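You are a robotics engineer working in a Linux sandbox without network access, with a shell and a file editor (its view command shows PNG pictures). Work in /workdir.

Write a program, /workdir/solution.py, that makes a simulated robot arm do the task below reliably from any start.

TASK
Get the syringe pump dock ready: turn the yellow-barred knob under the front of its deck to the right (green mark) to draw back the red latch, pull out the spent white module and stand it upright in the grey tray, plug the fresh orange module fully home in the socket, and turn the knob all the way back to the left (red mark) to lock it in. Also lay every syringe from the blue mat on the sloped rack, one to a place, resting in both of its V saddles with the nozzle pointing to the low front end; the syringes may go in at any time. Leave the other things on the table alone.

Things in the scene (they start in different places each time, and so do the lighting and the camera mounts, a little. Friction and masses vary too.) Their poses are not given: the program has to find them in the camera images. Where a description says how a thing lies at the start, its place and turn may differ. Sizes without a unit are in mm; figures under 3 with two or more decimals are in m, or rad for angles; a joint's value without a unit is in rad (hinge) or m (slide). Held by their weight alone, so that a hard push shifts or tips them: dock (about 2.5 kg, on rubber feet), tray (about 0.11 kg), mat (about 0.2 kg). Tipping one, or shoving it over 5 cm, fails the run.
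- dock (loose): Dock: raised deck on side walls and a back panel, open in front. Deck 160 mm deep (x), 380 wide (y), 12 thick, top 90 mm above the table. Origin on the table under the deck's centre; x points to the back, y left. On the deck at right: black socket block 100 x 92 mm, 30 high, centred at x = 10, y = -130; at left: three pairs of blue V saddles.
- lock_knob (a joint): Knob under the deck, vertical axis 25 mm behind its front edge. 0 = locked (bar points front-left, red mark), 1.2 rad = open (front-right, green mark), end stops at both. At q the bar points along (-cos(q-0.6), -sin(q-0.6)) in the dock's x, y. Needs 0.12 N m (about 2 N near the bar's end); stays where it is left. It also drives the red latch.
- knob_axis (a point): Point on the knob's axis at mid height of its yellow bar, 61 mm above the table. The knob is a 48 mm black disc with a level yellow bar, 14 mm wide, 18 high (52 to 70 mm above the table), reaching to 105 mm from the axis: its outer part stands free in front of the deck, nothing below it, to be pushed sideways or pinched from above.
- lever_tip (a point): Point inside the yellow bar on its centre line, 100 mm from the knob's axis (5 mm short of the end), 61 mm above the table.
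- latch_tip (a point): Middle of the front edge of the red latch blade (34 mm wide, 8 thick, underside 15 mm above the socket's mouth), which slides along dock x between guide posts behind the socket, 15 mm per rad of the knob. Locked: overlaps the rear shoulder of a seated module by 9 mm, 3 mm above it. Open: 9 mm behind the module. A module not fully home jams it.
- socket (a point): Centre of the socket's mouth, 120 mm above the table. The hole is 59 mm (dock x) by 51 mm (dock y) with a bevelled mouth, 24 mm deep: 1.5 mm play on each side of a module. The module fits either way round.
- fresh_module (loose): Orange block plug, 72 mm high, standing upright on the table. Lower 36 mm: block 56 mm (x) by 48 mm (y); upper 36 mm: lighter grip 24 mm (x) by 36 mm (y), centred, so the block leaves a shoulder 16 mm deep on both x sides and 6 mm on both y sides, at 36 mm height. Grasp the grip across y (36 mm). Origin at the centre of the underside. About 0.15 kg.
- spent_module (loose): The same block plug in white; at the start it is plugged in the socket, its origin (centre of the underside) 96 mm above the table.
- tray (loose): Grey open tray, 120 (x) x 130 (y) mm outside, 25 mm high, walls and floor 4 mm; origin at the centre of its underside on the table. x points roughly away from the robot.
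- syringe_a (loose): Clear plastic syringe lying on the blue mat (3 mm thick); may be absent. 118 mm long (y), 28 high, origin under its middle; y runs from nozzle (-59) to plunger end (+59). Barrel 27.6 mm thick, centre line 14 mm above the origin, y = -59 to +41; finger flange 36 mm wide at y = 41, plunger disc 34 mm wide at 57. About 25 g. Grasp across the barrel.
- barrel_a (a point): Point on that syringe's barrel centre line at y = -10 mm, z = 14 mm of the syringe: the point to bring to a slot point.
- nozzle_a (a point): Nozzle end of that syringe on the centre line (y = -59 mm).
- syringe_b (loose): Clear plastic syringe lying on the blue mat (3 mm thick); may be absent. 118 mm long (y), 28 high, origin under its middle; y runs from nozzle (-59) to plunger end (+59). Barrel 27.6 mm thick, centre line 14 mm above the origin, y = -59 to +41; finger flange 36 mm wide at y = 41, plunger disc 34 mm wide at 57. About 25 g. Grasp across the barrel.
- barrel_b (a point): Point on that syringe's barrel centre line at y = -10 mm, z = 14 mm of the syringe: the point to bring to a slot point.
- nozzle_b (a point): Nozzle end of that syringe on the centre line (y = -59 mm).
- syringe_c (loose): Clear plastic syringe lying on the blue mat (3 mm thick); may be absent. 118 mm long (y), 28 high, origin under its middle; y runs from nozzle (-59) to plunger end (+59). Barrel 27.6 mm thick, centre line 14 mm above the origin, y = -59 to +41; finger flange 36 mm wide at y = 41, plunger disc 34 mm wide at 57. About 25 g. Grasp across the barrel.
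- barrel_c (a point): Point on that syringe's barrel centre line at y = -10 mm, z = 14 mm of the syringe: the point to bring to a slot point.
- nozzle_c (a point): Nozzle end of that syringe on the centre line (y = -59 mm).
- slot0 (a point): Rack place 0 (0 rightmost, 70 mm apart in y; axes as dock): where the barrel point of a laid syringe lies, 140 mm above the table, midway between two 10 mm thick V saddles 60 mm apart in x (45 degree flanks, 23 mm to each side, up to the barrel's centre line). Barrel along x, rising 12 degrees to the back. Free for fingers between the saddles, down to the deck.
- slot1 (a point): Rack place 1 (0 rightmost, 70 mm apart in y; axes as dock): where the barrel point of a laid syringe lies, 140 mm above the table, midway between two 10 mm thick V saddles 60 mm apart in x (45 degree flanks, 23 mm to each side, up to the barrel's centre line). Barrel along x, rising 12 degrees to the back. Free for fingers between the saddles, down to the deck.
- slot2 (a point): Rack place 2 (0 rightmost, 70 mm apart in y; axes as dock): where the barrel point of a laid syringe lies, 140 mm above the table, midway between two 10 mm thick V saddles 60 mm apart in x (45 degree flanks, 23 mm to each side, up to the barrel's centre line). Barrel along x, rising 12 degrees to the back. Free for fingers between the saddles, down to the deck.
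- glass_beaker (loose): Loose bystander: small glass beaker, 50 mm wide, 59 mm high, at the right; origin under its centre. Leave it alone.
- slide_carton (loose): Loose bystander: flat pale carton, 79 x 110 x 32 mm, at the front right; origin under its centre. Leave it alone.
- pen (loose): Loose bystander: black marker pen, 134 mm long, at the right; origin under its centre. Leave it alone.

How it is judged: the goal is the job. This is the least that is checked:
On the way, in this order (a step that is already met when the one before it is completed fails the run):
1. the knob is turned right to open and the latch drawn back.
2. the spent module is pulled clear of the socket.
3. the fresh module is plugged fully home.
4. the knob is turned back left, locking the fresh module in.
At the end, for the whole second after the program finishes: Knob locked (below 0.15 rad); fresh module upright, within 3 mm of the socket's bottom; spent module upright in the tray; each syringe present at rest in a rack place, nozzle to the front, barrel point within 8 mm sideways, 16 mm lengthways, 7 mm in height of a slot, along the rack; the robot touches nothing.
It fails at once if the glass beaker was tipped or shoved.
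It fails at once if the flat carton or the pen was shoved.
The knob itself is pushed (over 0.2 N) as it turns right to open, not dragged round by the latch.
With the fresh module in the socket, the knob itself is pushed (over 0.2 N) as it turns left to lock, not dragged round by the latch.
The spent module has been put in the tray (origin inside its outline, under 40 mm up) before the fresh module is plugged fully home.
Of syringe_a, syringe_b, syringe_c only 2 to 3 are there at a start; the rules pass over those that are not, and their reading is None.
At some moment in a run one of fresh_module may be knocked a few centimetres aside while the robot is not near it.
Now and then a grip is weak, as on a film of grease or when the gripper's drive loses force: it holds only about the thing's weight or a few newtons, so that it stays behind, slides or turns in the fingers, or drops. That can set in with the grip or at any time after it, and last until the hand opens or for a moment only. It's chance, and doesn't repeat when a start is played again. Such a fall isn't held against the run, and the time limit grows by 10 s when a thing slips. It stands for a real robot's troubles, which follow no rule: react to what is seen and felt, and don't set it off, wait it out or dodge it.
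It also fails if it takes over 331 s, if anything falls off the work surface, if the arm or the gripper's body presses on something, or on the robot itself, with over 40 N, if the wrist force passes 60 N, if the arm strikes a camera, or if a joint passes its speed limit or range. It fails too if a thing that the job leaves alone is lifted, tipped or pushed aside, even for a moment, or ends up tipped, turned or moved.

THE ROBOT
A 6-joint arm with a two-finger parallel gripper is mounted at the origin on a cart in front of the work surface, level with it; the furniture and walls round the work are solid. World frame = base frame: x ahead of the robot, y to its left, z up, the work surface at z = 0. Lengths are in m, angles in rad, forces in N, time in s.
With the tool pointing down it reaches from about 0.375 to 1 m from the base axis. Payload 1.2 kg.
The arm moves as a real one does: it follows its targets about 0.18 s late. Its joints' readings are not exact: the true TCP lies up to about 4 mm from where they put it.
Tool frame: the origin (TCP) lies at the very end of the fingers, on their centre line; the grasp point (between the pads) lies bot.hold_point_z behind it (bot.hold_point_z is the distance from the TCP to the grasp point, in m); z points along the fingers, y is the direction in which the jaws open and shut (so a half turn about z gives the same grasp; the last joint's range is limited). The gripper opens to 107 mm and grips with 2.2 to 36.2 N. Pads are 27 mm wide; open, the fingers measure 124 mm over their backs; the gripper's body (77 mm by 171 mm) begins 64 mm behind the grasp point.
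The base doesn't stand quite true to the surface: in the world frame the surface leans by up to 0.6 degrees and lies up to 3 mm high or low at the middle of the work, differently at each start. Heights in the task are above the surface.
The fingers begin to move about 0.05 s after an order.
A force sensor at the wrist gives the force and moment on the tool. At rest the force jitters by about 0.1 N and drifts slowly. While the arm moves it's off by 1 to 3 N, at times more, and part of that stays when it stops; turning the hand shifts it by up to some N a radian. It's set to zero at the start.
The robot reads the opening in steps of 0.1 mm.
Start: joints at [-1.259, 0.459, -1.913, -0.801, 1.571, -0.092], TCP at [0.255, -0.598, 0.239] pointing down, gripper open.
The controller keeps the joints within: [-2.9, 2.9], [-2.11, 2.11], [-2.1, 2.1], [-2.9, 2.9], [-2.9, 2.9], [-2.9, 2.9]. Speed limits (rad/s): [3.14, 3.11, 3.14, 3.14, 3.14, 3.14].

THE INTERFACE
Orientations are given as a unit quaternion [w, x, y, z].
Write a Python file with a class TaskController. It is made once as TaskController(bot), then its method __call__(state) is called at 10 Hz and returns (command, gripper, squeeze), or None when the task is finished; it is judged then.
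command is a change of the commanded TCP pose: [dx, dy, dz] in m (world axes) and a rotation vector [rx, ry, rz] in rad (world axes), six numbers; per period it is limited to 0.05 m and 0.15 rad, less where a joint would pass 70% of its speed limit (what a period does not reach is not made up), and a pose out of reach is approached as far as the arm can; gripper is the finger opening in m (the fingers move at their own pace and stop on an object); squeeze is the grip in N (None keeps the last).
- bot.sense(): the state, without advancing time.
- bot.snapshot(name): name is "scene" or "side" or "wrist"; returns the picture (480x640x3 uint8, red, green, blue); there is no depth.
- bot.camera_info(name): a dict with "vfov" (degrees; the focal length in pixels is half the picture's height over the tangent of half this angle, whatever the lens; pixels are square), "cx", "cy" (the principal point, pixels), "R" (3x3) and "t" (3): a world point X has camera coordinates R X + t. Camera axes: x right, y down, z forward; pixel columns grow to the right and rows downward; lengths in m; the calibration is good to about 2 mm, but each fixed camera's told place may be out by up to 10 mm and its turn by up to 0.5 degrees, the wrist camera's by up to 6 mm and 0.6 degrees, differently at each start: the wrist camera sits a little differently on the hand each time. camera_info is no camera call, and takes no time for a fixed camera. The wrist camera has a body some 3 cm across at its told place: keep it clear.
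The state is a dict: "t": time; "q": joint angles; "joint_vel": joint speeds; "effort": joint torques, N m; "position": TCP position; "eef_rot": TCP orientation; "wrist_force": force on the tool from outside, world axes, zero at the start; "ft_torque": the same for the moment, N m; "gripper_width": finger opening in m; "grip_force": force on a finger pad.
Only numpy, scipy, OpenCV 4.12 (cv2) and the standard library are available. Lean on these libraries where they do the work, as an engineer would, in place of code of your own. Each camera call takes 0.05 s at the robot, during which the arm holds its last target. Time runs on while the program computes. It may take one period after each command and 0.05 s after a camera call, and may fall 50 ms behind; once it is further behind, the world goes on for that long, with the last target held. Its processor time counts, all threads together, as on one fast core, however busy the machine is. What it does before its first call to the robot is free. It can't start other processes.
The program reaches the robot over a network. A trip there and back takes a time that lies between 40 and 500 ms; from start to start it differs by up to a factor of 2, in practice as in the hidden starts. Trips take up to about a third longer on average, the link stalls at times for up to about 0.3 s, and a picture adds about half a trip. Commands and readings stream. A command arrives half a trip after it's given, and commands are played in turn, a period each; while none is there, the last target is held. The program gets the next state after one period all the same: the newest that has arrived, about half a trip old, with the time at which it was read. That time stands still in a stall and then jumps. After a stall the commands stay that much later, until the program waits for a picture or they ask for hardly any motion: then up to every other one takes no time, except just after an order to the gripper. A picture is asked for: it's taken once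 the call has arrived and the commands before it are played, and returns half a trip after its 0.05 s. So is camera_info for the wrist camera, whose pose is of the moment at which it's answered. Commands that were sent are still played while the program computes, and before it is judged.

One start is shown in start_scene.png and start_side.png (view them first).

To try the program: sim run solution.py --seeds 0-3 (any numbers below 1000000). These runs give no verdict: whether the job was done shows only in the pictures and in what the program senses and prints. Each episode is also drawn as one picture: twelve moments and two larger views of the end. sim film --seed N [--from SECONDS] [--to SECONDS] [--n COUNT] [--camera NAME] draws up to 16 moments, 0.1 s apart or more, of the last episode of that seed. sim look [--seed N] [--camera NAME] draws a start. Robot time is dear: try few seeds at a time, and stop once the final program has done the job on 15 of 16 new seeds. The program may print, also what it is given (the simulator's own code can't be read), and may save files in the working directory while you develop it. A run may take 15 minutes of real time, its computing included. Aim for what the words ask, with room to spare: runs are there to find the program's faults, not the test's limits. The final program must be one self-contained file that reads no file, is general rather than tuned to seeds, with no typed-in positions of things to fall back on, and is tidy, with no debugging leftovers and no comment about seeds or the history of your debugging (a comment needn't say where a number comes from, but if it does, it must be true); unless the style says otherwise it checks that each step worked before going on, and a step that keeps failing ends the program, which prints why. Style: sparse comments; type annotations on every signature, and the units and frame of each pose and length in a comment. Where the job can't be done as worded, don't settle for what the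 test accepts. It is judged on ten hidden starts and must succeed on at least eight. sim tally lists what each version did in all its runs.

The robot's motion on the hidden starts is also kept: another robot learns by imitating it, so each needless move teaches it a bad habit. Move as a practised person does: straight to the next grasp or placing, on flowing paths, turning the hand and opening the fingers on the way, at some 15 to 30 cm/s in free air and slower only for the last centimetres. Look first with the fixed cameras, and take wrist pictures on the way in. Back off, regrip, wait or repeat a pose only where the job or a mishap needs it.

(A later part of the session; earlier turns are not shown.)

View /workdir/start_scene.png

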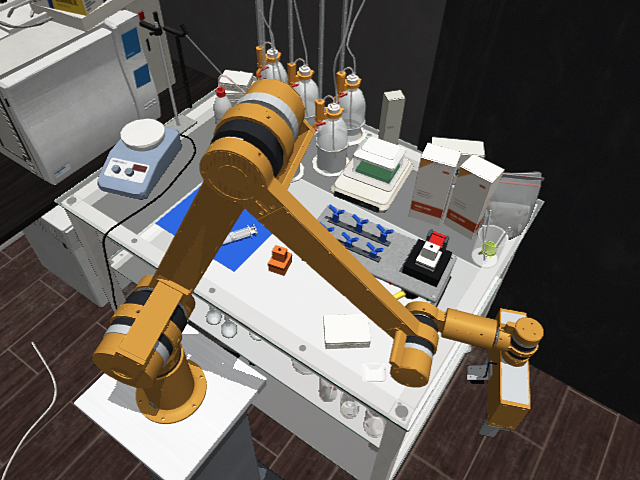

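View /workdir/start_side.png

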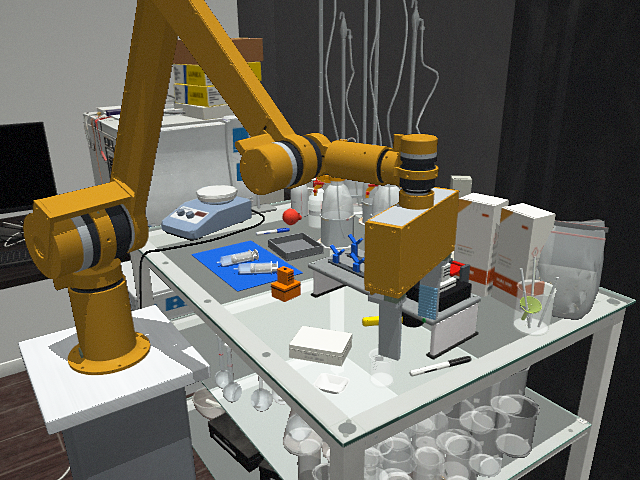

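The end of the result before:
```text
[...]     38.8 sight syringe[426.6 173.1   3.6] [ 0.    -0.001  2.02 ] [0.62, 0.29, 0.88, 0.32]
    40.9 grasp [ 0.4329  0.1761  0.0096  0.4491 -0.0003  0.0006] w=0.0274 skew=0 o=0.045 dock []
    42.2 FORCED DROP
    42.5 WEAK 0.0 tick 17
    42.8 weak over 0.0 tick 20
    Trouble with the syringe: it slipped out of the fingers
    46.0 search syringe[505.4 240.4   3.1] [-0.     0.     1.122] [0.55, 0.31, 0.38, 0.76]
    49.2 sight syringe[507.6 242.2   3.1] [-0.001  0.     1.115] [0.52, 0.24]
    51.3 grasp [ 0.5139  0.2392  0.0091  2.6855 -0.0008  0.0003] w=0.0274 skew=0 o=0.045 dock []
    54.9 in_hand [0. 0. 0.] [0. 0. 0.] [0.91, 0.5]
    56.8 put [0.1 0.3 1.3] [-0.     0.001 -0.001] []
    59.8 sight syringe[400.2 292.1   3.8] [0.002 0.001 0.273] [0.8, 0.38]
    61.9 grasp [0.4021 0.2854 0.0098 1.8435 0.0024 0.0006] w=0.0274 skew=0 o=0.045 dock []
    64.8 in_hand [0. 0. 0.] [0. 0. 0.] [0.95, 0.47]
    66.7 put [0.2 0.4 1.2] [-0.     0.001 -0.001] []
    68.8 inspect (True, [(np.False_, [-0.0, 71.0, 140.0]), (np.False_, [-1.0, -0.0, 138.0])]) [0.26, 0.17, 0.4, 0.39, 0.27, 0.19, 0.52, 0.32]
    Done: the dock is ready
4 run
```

```bash
cd /workdir && ls && wc p1.py p2.py hook.py && cat p1.py
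```

```bash
cd /workdir && sed -n 1,420p p2.py
```

```bash
cd /workdir && sed -n 421,1000p p2.py
```

```bash
cd /workdir && cat hook.py rv.py tr.py load.py dbg.py drops.json; sim tally
```

```text
c1.py
c2.py
c3.py
c4.py
d
dbg.py
dev.py
drops.json
hook.py
k.py
kin.py
load.py
o
o0
o0000
o0111
o1
o1.6
o1000
o1111
o2.2
o2.2f
oa
ob
oc
p1.py
p2.py
pics
probe0.py
probe1.py
probe2.py
rv.py
start_scene.png
start_side.png
t1.py
t2.py
t3.py
t4.py
t5.py
t6.py
tr.py
v.py
v2.py
v3.py
v4.py
v5.py
vis.py
  537  3608 26727 p1.py
  766  4682 40796 p2.py
   65   187  3457 hook.py
 1368  8477 70980 total
"""Syringe pump dock: swap the module under its latch and rack the syringes.

Lengths are in m and angles in rad, in the world (robot base) frame, unless a comment says otherwise.
A Frame is a 4x4 matrix that maps a thing's own coordinates (as in the task) to the world.
A Pose of the hand is [x, y, z, heading, tilt, roll] of the TCP in the world: heading is the way the
wrist camera faces, tilt swings the fingertips that way, and all zeros points the fingers down.
"""
from collections import deque
from collections.abc import Callable, Generator, Iterable, Sequence
from dataclasses import dataclass, field
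from typing import Any, NamedTuple

import cv2
import numpy as np
from scipy.optimize import least_squares
from scipy.spatial.transform import Rotation

Array = np.ndarray
Frame = np.ndarray
Pose = np.ndarray
Vector = Sequence[float] | Array

cv2.setNumThreads(1)



# ---------------------------------------------------------------- geometry

def rot(axis: int, angle: float) -> Array:
    return cv2.Rodrigues(np.eye(3)[axis] * angle)[0]


def frame(origin: Vector = (0, 0, 0), turn: Array = np.eye(3)) -> Frame:
    out = np.eye(4)
    out[:3, :3], out[:3, 3] = turn, origin
    return out


def apply(where: Frame, points: Vector) -> Array:
    return np.asarray(points) @ where[:3, :3].T + where[:3, 3]


def wrap(angle: float, period: float = 2 * np.pi) -> float:
    return (angle + period / 2) % period - period / 2


def bearing(vector: Vector) -> float:
    return float(np.arctan2(vector[1], vector[0]))


def span(a: Vector, b: Vector) -> float:
    """Level distance between two world points, m."""
    return float(np.hypot(a[0] - b[0], a[1] - b[1]))


DOWN = np.diag([-1.0, 1.0, -1.0])


def hand_frame(pose: Pose) -> Frame:
    return frame(pose[:3], rot(2, pose[3]) @ rot(1, -pose[4]) @ rot(0, pose[5]) @ DOWN)


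def hand_pose(tool: Frame) -> Pose:
    """Also takes a stack of frames. The heading is kept within half a turn of the base joint's angle."""
    turn, place = tool[..., :3, :3] @ DOWN, tool[..., :3, 3]
    flange = place - TOOL * tool[..., :3, 2]
    base = np.arctan2(flange[..., 1], flange[..., 0]) - np.arcsin(LATERAL / np.hypot(flange[..., 0], flange[..., 1]))
    heading = base + wrap(np.arctan2(turn[..., 1, 0], turn[..., 0, 0]) - base)
    angles = [heading, np.arcsin(np.clip(turn[..., 2, 0], -1, 1)), np.arctan2(turn[..., 2, 1], turn[..., 2, 2])]
    return np.concatenate([place, np.stack(angles, -1)], -1)


def raised(pose: Pose, height: float) -> Pose:
    return pose + [0, 0, height, 0, 0, 0]


# Link lengths, m, fitted to the arm's own joint and TCP readings.
SHOULDER, LATERAL, UPPER_ARM, FOREARM, WRIST_LINK, TOOL = 0.26358, 0.05996, 0.5184, 0.37915, 0.15379, 0.21779
FLANGE = np.array([[0.0, -1, 0], [0, 0, -1], [1, 0, 0]])
JOINT_RANGE = np.array([2.9, 2.11, 2.1, 2.9, 2.9, 2.9]) - 0.02


def forward(q: Array) -> Frame:
    base = rot(2, q[0])
    upper, fore, link = (base @ rot(1, a) for a in (q[1], q[1] - q[2], q[1] - q[2] + q[3]))
    tool = link @ rot(2, q[4]) @ rot(1, -q[5]) @ FLANGE
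    reach = UPPER_ARM * upper + FOREARM * fore + WRIST_LINK * link + TOOL * tool + SHOULDER * base
    return frame(reach[:, 2] + LATERAL * base[:, 1], tool)


def inverse(pose: Pose) -> Array:
    """Joint angles with the wrist folded back towards the base; NaN if out of reach."""
    tool = hand_frame(pose)
    wrist = tool[:3, 3] - TOOL * tool[:3, 2]
    q1 = bearing(wrist) - np.arcsin(LATERAL / np.hypot(wrist[0], wrist[1]))
    turn, wrist = rot(2, -q1) @ tool[:3, :3], rot(2, -q1) @ wrist
    q5, link = -np.arccos(-turn[1, 2]), np.arctan2(turn[2, 2], -turn[0, 2]) % (2 * np.pi)
    rest = (rot(1, link) @ rot(2, q5)).T @ turn @ FLANGE.T
    q6 = q1 - pose[3] + wrap(-np.arctan2(rest[0, 2], rest[0, 0]) - q1 + pose[3])
    out, up = wrist[0] - WRIST_LINK * np.sin(link), wrist[2] - SHOULDER - WRIST_LINK * np.cos(link)
    bend = (out**2 + up**2 - UPPER_ARM**2 - FOREARM**2) / (2 * UPPER_ARM * FOREARM)
    q3 = -np.arccos(bend) if abs(bend) < 0.98 else np.nan
    q2 = np.arctan2(out, up) - np.arctan2(-FOREARM * np.sin(q3), UPPER_ARM + FOREARM * np.cos(q3))
    return np.array([q1, q2, q3, link - q2 + q3, q5, q6])


def reachable(*poses: Pose) -> bool:
    return all((np.abs(inverse(pose)) < JOINT_RANGE).all() for pose in poses)


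# ---------------------------------------------------------------- models
# Shapes are written in mm in the thing's own frame. Sizes the task omits were measured in pictures.

class Part(NamedTuple):
    """Convex hull of points (m) padded by a radius (m), and how it stands out in a picture."""
    points: Array
    radius: float
    paint: str


class Solid(NamedTuple):
    """A box to keep clear of: its centre's frame and half its size, m."""
    where: Frame
    half: Array

    def offsets(self, points: Array) -> Array:
        """How far points lie outside the box along each of its axes, m."""
        return np.abs((points - self.where[:3, 3]) @ self.where[:3, :3]) - self.half

    def moved(self, where: Frame) -> "Solid":
        return Solid(where @ self.where, self.half)


Model = list[Part]
CORNERS = np.array([[x, y, z] for x in (-1, 1) for y in (-1, 1) for z in (-1, 1)], float)
CIRCLE = np.array([[np.cos(a), np.sin(a)] for a in np.arange(16) * np.pi / 8])


def box(centre: Vector, size: Vector, paint: str, radius: float = 0, turn: Array = np.eye(3)) -> Part:
    return Part((centre + (CORNERS * (np.array(size) / 2 - radius)) @ turn.T) / 1000, radius / 1000, paint)


def placed(where: Frame, model: Model) -> Model:
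    return [part._replace(points=apply(where, part.points)) for part in model]


def gripper_model(opening: float) -> Model:
    """Pads, fingers and the body's edge in the tool frame, for an opening in m."""
    half, model = opening * 500, [box((0, 16, -105.5), (50.78, 80, 10), "brass")]
    for side in (-1, 1):
        finger = [[x, side * (half + y), z] for x in (-12.8, 12.8) for y, z in ((0, -1.8), (8.4, -1.8), (0, -77.8), (10.3, -77.8))]
        model += [box((0, side * (half + 1.25), -25.3), (24.7, 2.83, 45.83), "pad"), Part(np.array(finger) / 1000, 0, "any")]
    return model


def rack_model() -> Model:
    model, lean = [], rot(1, -RACK_SLOPE)
    for y in (0, 70, 140):
        for x, z in ((-29.2, 134.1), (29.9, 145.9)):
            model.append(box((x - 2.1, y, (z + 73.4) / 2), (10, 15.6, z - 114), "blue", 1.2))
            model += [box((x, y, z) + lean @ (0, side * 11.9, -12), (9.9, 26, 6), "blue", 1.2, lean @ rot(0, side * np.pi / 4))
                      for side in (-1, 1)]
    return model


def module_model(paint: str, from_height: float = 0) -> Model:
    """The module above a height in mm."""
    return [box((0, 0, (36 + from_height) / 2), (56, 48, 36 - from_height), paint, 1.8),
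            box((0, 0, 54), (24, 36, 36), paint, 1.8),
            Part(np.c_[4.3 * CIRCLE, np.full(16, 72)] / 1000, 0, "dot")]


def syringe_model(paint: str) -> Model:
    def lathe(*rings: tuple[float, float, float]) -> Part:
        return Part(np.vstack([np.c_[wide * CIRCLE[:, 0], np.full(16, y), 14 + high * CIRCLE[:, 1]]
                               for y, wide, high in rings]) / 1000, 0, paint)
    return [lathe((-47, 3, 3), (-42, 13.8, 13.8), (40, 13.8, 13.8)), lathe((-59, 2, 2), (-47, 2.3, 2.3)),
            box((0, 41, 14), (36, 2, 20), paint, 0.9), lathe((40, 17, 14), (42, 17, 14)),
            lathe((42, 11, 11), (56, 11, 11)), lathe((56, 17, 14), (58.5, 17, 14))]


def solid(low: Vector, high: Vector) -> Solid:
    return Solid(frame(np.add(low, high) / 2000), np.subtract(high, low) / 2000)


def lattice(low: Vector, high: Vector, counts: Sequence[int]) -> Array:
    """Points (m) that fill a box given in mm."""
    return np.stack(np.meshgrid(*map(np.linspace, low, high, counts)), -1).reshape(-1, 3) / 1000


def hand_points(pose: Pose, opening: float) -> Array:
    """World points on the fingers, the gripper's body, the camera and the wrist."""
    tool, half = hand_frame(pose), opening * 500
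    fingers = [lattice((-13.5, side * half, -70), (13.5, side * (half + 8.5), 0), (4, 2, 8)) for side in (-1, 1)]
    body = lattice((-38.5, -85.5, -160), (38.5, 85.5, -75), (5, 11, 2))
    camera = lattice((58, 0, -175), (92, 33, -140), (2, 2, 2))
    flange = tool[:3, 3] - TOOL * tool[:3, 2]
    azimuth = bearing(flange) - np.arcsin(LATERAL / np.hypot(*flange[:2]))
    across = np.array([-np.sin(azimuth), np.cos(azimuth), 0])
    link = np.cross(tool[:3, 2], across)
    link *= WRIST_LINK / np.linalg.norm(link)
    wrist = [flange + link * along + across * aside - (0, 0, 0.045) for along in (0.5, 0.8, 1.2) for aside in (-0.1, -0.05, 0, 0.04)]
    return np.vstack([apply(tool, np.vstack([*fingers, body, camera])), wrist])


RACK_SLOPE = np.radians(12)
KNOB_OPEN = 1.2
KNOB_AXIS = np.array([-0.055, -0.120, 0.061])  # m, dock frame
SEAT = frame((0.010, -0.130, 0.096))  # a seated module in the dock frame
BARREL = np.array([0, -0.010, 0.014])  # m, syringe frame
SLOTS = [frame((0, y, 0.140), rot(1, -RACK_SLOPE) @ rot(2, -np.pi / 2)) @ frame(-BARREL)
         for y in (0, 0.07, 0.14)]  # racked syringes in the dock frame
DECK = solid((-80, -190, 78), (80, 190, 90))
DOCK_SOLIDS = [DECK, solid((-80, -192, 0), (80, -172, 78)), solid((-80, 172, 0), (80, 192, 78)),
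               solid((-40, -176, 90), (60, -84, 120)), solid((47, -158, 90), (104, -102, 153)),
               *[solid((x - 6, y - 24, 90), (x + 7, y + 24, top)) for y in (0, 70, 140) for x, top in ((-30, 135), (30, 147))]]
TRAY_SOLIDS = [solid((x0, y0, 0), (x1, y1, 25)) for x0, y0, x1, y1 in
               ((-60, -65, -56, 65), (56, -65, 60, 65), (-60, -65, 60, -61), (-60, 61, 60, 65))]
BAR_SOLID = solid((-105, -7, -9), (0, 7, 9))  # about the knob's axis, as is BAR
BAR = [box((-70, 0, 0), (70, 14, 18), "yellow", 4.4)]
LATCH = [box((56, -130, 139), (53.5, 34, 8), "red", 1)]  # locked
DOCK = rack_model() + [box((10, -130, 105.25), (100, 92, 30.5), "dark", 0.3), box((0, 0, 84.3), (161.1, 381.2, 12), "any", 5.9)]
TRAY = [box((0, 0, 12.5), (120, 130, 25), "grey", 2)]
SYRINGE_ON_MAT = syringe_model("clear")


# ---------------------------------------------------------------- vision

class Fit(NamedTuple):
    """Where a thing lies, and the share of its outline found there."""
    where: Frame
    score: float


def ramp(value: Array, low: float, high: float) -> Array:
    return np.clip((value - low) / (high - low), 0, 1)


class View:
    """A picture, with its camera's frame in the world and the pixels that the hand hides."""

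    def __init__(self, image: Array, info: dict[str, Any], camera: Frame | None = None) -> None:
        darkest = cv2.erode(cv2.blur(image, (3, 3))[::8, ::8], np.ones((15, 15), np.uint8)).min(axis=2)
        haze = min(float(np.percentile(darkest, 5)), 60.0)
        self.image = np.maximum(image.astype(np.float32) - np.float32(haze), 0)
        self.focal = 240 / np.tan(np.radians(info["vfov"]) / 2)  # pixels
        self.centre = np.array([info["cx"], info["cy"]])
        self.camera = np.linalg.inv(frame(info["t"], info["R"])) if camera is None else camera
        self.hidden = np.zeros(image.shape[:2], bool)
        self.maps: dict[str, Array] = {}

    def project(self, points: Array) -> tuple[Array, Array]:
        """Pixels of world points, and the pixels per m at each."""
        local = (points - self.camera[:3, 3]) @ self.camera[:3, :3]
        scale = self.focal / np.maximum(local[..., 2:], 0.01)
        return local[..., :2] * scale + self.centre, scale

    def lift(self, pixels: Array, height: float) -> Array:
        """World points at a height (m) that are seen at these pixels."""
        rays = np.c_[(pixels - self.centre) / self.focal, np.ones(len(pixels))] @ self.camera[:3, :3].T
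        return self.camera[:3, 3] + rays * (height - self.camera[2, 3]) / rays[:, 2:]

    def map(self, paint: str) -> Array:
        """A picture that is higher by about 1 on the paint than round it."""
        if paint not in self.maps:
            r, g, b = cv2.split(self.image)
            self.maps[paint] = {
                "blue": lambda: ramp((b - r) / (b + 10), 0.3, 0.65),
                "clear": lambda: 1 - ramp((b - r) / (b + 10), 0.35, 0.75),
                "pad": lambda: ramp((b - r) / (b + 10), 0.16, 0.42) * ramp((b - r) / (b + 10), 0.85, 0.7),
                "red": lambda: ramp((r - np.maximum(g, b)) / (r + 10), 0.3, 0.6) * ramp((g - b) / (np.abs(r - b) + 1), 0.2, 0.12),
                "orange": lambda: ramp((r - b) / (r + 10), 0.3, 0.6) * ramp((g - b) / (np.abs(r - b) + 1), 0.68, 0.6),
                "yellow": lambda: ramp((g - b) / (g + 10), 0.3, 0.6) * ramp(g / (r + 1), 0.68, 0.76),
                "brass": lambda: ramp((r - b) / (r + 10), 0.25, 0.6),
                "light": lambda: np.log(r + g + b + 45),
                "any": lambda: 2 * self.map("light"),
                "dark": lambda: -1.5 * self.map("light"),
                "grey": lambda: -5 * self.map("light"),
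                "dot": lambda: -self.map("light"),
            }[paint]()
        return self.maps[paint]

    def cover(self, model: Model, margin: int = 0) -> Array:
        """Mask of a model given in the world, grown by a margin in pixels."""
        mask = np.zeros(self.hidden.shape, np.uint8)
        for part in model:
            pixels, scale = self.project(part.points)
            hull = cv2.convexHull(np.round(pixels * 4).astype(np.int32))
            cv2.fillConvexPoly(mask, hull, 1, shift=2)
            cv2.polylines(mask, [hull], True, 1, int(2 * (part.radius * scale.min() + margin)) + 1, shift=2)
        return mask > 0

    def hide(self, model: Model) -> None:
        self.hidden |= self.cover(model, 4)


def pick(picture: Array, pixels: Array) -> Array:
    index = np.rint(pixels).astype(int)
    return picture[np.clip(index[..., 1], 0, 479), np.clip(index[..., 0], 0, 639)]


def contrast(step: Array, paint: str) -> Array:
    return np.tanh(np.abs(step) if paint == "any" else step)


class Outline:
    """Points spaced along the visible silhouette of a model, with their outward normals in the picture."""

    def __init__(self, view: View, model: Model, where: Frame, spacing: float, clip: bool = True) -> None:
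        self.view = view
        world, pieces = placed(where, model), []
        covers = {paint: view.cover([p for p in world if p.paint == paint]) for paint in {p.paint for p in model}}
        for part, seen in zip(model, world):
            pixels, scale = view.project(seen.points)
            if scale.max() > view.focal / 0.02:
                continue
            hull = cv2.convexHull(pixels.astype(np.float32), returnPoints=False)[:, 0]
            ring = np.r_[hull, hull[0]]
            sides = np.diff(pixels[ring], axis=0)
            lengths = np.linalg.norm(sides, axis=1) + 1e-9
            along = np.arange(spacing / 2, lengths.sum(), spacing)
            side = np.searchsorted(np.cumsum(lengths), along)
            rest = ((np.cumsum(lengths)[side] - along) / lengths[side])[:, None]
            points = part.points[ring[side]] * rest + part.points[ring[side + 1]] * (1 - rest)
            normals = np.c_[sides[side, 1], -sides[side, 0]] / lengths[side, None]
            pads = normals * part.radius * scale.mean()
            outside = view.project(apply(where, points))[0] + pads + 2.5 * normals
            keep = ~pick(covers[part.paint], outside)
            if clip:
                keep &= ~pick(view.hidden, outside) & (outside > 5).all(1) & (outside < (634, 476)).all(1)
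            pieces.append((points[keep], normals[keep], pads[keep], np.full(keep.sum(), part.paint)))
        self.points, self.normals, self.pads, self.paints = (np.concatenate(column) for column in zip(*pieces))
        self.found, self.edges = np.zeros(len(self.points), bool), self.pixels(where)

    def pixels(self, where: Frame) -> Array:
        return self.view.project(apply(where, self.points))[0] + self.pads

    def seek(self, reach: int) -> None:
        """Move each point along its normal, at most reach pixels, to the edge in the picture."""
        if not len(self.points):
            return
        offsets = np.arange(-reach - 3, reach + 3.01, 0.5)
        grid = (self.edges[:, None] + self.normals[:, None] * offsets[:, None]).astype(np.float32)
        strength = np.zeros((len(grid), len(offsets) - 12))
        for paint in set(self.paints):
            rows = self.paints == paint
            p = cv2.remap(self.view.map(paint), grid[rows], None, cv2.INTER_LINEAR, borderMode=cv2.BORDER_REPLICATE)
            strength[rows] = contrast((p[:, 1:-11] + p[:, 3:-9] + p[:, 5:-7] - p[:, 7:-5] - p[:, 9:-3] - p[:, 11:-1]) / 3, paint)
        best, rows = np.argmax(strength - 0.25 * np.abs(offsets[6:-6]) / reach, axis=1), np.arange(len(grid))
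        across = cv2.remap(self.view.image, grid[rows[:, None], best[:, None] + np.arange(1, 12)], None, cv2.INTER_LINEAR)
        across = 255 * (across / 255)**1.9  # edges blur in linear light
        step = across[:, :1] - across[:, -1:]
        inside = np.clip(((across - across[:, -1:]) * step).sum(2) / ((step**2).sum(2) + 1), 0, 1)
        self.edges = self.edges + self.normals * (offsets[best + 1] + inside.sum(1) / 2 - 0.25)[:, None]
        self.found = strength[rows, best] > 0.3

    def errors(self, where: Frame) -> Array:
        """Pixels from the outline to the edges found."""
        return ((self.pixels(where) - self.edges) * self.normals).sum(1)[self.found]


def fit(views: Sequence[View], model: Model, guess: Frame, doubt: Vector, reaches: Iterable[int] = (8, 4, 3),
        spacing: float = 5) -> Fit:
    """Align a model with the edges in the views.

    doubt is the guess's spread: world x, y, z in m, then turns about the thing's own axes in rad.
    """
    def moved(change: Array) -> Frame:
        return frame(guess[:3, 3] + (change * doubt)[:3], guess[:3, :3] @ cv2.Rodrigues((change * doubt)[3:])[0])

    def residuals(change: Array) -> Array:
        errors = np.concatenate([outline.errors(moved(change)) for outline in outlines])
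        return np.r_[soft * np.arcsinh(errors / soft) / np.sqrt(1 + np.log1p((errors / soft)**2) / 4), change]

    change = np.zeros(6)
    for reach in reaches:
        outlines, soft = [Outline(view, model, moved(change), spacing) for view in views], reach / 5
        for outline in outlines:
            outline.seek(reach)
        change = least_squares(residuals, change, method="lm", ftol=1e-2, xtol=1e-3, max_nfev=40).x
    hits = sum((np.abs(outline.errors(moved(change))) < 1.3).sum() for outline in outlines)
    return Fit(moved(change), hits / max(sum(len(outline.points) for outline in outlines), 20))


def scan(views: Sequence[View], model: Model, places: Array, turns: Sequence[Array], slack: float) -> tuple[Array, Array]:
    """Best outline contrast at each world place, and the frame that gives it; slack (m) is the places' coarseness."""
    scores = np.zeros((len(turns), len(places)))
    middle = np.median(places, axis=0)
    for view in views:
        scale = view.project(middle)[1][0]
        gap = max(1.5, slack * scale)
        for row, turn in zip(scores, turns):
            outline = Outline(view, model, frame(middle, turn), max(4.0, 0.008 * scale), clip=False)
            pixels = view.project(places[:, None] + outline.points @ turn.T)[0] + outline.pads
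            for paint in set(outline.paints):
                at, out = pixels[:, outline.paints == paint], gap * outline.normals[outline.paints == paint]
                step = contrast(pick(view.map(paint), at - out) - pick(view.map(paint), at + out), paint)
                row += (step * ~pick(view.hidden, at)).sum(1) / len(outline.points) / len(views)
    return scores.max(0), np.array([frame(p, turns[i]) for p, i in zip(places, scores.argmax(0))])


def peaks(scores: Array, frames: Array, count: int, apart: float) -> list[Frame]:
    """The best frames that lie apart (m) from each other."""
    left, out = scores.copy(), []
    while len(out) < count and left.max() > 0:
        out.append(frames[left.argmax()])
        left[np.linalg.norm(frames[:, :3, 3] - out[-1][:3, 3], axis=1) < apart] = 0
    return out


def yaws(count: int, start: float = 0, stop: float = 2 * np.pi) -> list[Array]:
    return [rot(2, a) for a in np.linspace(start, stop, count, endpoint=False)]


def grid(centre: Vector, radius: float, step: float) -> Array:
    """Level disc of world places."""
    x, y = np.mgrid[-radius:radius:step, -radius:radius:step].reshape(2, -1) + step / 2
    return np.c_[x, y, 0 * x][np.hypot(x, y) <= radius] + centre


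def in_work_area(places: Array) -> Array:
    radius = np.hypot(places[:, 0], places[:, 1])
    return (radius > 0.33) & (radius < 0.8) & (places[:, 0] > 0.5 * radius)


def best(fits: Iterable[Fit]) -> Fit:
    return max(fits, key=lambda found: found.score, default=Fit(np.eye(4), 0))


def flat(shift: float, height: float = 0.003, turn: float = 0.3) -> Array:
    """Doubt for a thing that stands level on the table: m, m, rad."""
    return np.array([shift, shift, height, 0.006, 0.006, turn])


def recalibrate(view: View, model: Model, guesses: Iterable[Frame], reaches: Sequence[int]) -> Fit:
    """Correct the view's camera from a model whose place in the world is known; the Fit holds the correction."""
    told, view.camera = view.camera, np.eye(4)
    local = placed(np.linalg.inv(told), model)
    found = best(fit([view], local, guess, [0.004] * 3 + [0.005] * 3, reaches, 6) for guess in guesses)
    correction = np.linalg.inv(found.where)
    view.camera = told @ correction
    return Fit(correction, found.score)


def calibrate_wrist(view: View, tool: Frame, opening: float) -> Fit:
    """Correct the wrist camera from the fingers that it sees."""
    model = placed(tool, gripper_model(opening))
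    pads = placed(np.linalg.inv(view.camera), [part for part in model if part.paint == "pad"])
    told, view.camera = view.camera, np.eye(4)
    shifts = np.vstack([grid((0, 0, z), 0.011, 0.001) for z in (-0.006, -0.003, 0, 0.003, 0.006)])
    start = peaks(*scan([view], pads, shifts, [np.eye(3)], 0.0007), 3, 0.0035)
    start = [fit([view], pads, guess, [0.004] * 3 + [0.001] * 3, (6, 3), 8).where for guess in start]
    view.camera = told
    return recalibrate(view, model, start, (14, 8, 4, 3, 3))


def find_dock(view: View) -> Fit:
    """Locate the dock in a fixed view, starting from its red latch."""
    model, latch = DOCK + LATCH, LATCH[0].points.mean(0)
    places = grid((0, 0, latch[2]), 0.8, 0.007)
    places = places[in_work_area(places)]
    places = places[pick(view.map("red"), view.project(places)[0]) > 0.6]
    if not len(places):
        return best([])
    guesses = peaks(*scan([view], placed(frame(-latch), model), places, yaws(17, -0.4, 0.45), 0.005), 3, 0.01)
    return best(fit([view], model, guess @ frame(-latch), flat(0.02), (5, 3, 2), 4) for guess in guesses)


def find_tray(views: Sequence[View], dock: Frame) -> Fit:
    places = grid(dock[:3, 3] * (1, 1, 0), 0.7, 0.01)
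    on_dock = np.abs(apply(np.linalg.inv(dock), places)[:, :2]) < (0.13, 0.24)
    places = places[in_work_area(places) & ~on_dock.all(1)]
    for view in views:
        colours = pick(view.image, view.project(places + (0, 0, 0.012))[0])
        places = places[np.ptp(colours, axis=1) < 0.25 * colours.max(1) + 8]
    guesses = peaks(*scan(views, TRAY, places, yaws(7, -0.6, 0.8), 0.005), 3, 0.03)
    return best(fit(views, TRAY, guess, flat(0.02), (4, 3, 2), 3) for guess in guesses)


def find_mat(view: View) -> Array:
    """World corners of the largest blue patch."""
    contours = cv2.findContours((view.map("blue") > 0.5).astype(np.uint8), cv2.RETR_EXTERNAL, cv2.CHAIN_APPROX_SIMPLE)[0]
    edge = view.lift(cv2.convexHull(max(contours, key=cv2.contourArea))[:, 0].astype(float), 0.003)
    return cv2.boxPoints(cv2.minAreaRect(edge[:, :2].astype(np.float32)))


def within(corners: Array, places: Array) -> Array:
    """How far (m) world places lie inside a level rectangle."""
    sides = corners[[1, 3]] - corners[0]
    lengths = np.linalg.norm(sides, axis=1)
    return (lengths / 2 - np.abs((places[..., :2] - corners.mean(0)) @ sides.T / lengths)).min(-1)


def find_syringes(view: View, mat: Array, level: Callable[[Array], Array]) -> list[Fit]:
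    """Syringes on the mat; level puts world places on its top."""
    places = grid(np.r_[mat.mean(0), 0], 0.2, 0.005)
    places = level(places[within(mat, places) > 0.012])
    ring = places[:, None] + np.c_[0.007 * CIRCLE[::2], np.full(8, 0.014)]
    pixels = view.project(ring)[0]
    bare = pick(view.map("clear") * ~view.hidden, pixels) * (pixels > 0).all(2) * (pixels < (639, 479)).all(2)
    places, out = places[bare.mean(1) > 0.8], []
    if not len(places):
        return out
    reach = int(np.clip(0.005 * view.project(places[0])[1][0], 3, 10))
    for guess in peaks(*scan([view], SYRINGE_ON_MAT, places, yaws(36), 0.003), 5, 0.035):
        if all(gap_between(guess, other.where) > 0.015 for other in out):
            found = best(fit([view], SYRINGE_ON_MAT, guess @ frame(turn=turn), flat(0.01, 0.0003), (reach, reach, 3, 2), 4)
                         for turn in yaws(2))
            if found.score > 0.45 and all(gap_between(found.where, other.where) > 0.015 for other in out):
                out.append(found)
    return out


def gap_between(a: Frame, b: Frame) -> float:
    """Least distance (m) from the middle of syringe a to the centre line of syringe b."""
    local = apply(np.linalg.inv(b), a[:3, 3])
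    return float(np.hypot(local[0], max(abs(local[1]) - 0.059, 0)))


def locate(views: Sequence[View], model: Model, guess: Frame, radius: float, turns: Iterable[float], doubt: Vector) -> Fit:
    """Find a thing within a radius (m) of a guess, turned about the vertical by one of some angles."""
    reach = int(np.clip(0.005 * views[0].project(guess[:3, 3])[1][0], 3, 12))
    turned = [rot(2, angle) @ guess[:3, :3] for angle in turns]
    guesses = peaks(*scan(views[:1], model, grid(guess[:3, 3], radius, 0.004), turned, 0.003), 2, 0.006)
    return best(fit(views, model, start, doubt, (reach, reach * 2 // 3, 3, 3), 4) for start in guesses)


def bar_frame(dock: Frame, angle: float) -> Frame:
    return dock @ frame(KNOB_AXIS, rot(2, angle - 0.6))


def knob_angle(view: View, dock: Frame) -> float:
    """The knob's angle as seen, NaN if its bar is not."""
    bars = [bar_frame(dock, angle) for angle in np.linspace(0, KNOB_OPEN, 21)]
    guess = scan([view], BAR, bars[0][None, :3, 3], [bar[:3, :3] for bar in bars], 0.002)[1][0]
    found = fit([view], BAR, guess, [0.0005] * 5 + [0.1], (10, 5, 3))
    return bearing(dock[:3, :3].T @ found.where[:3, 0]) + 0.6 if found.score > 0.15 else np.nan
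```

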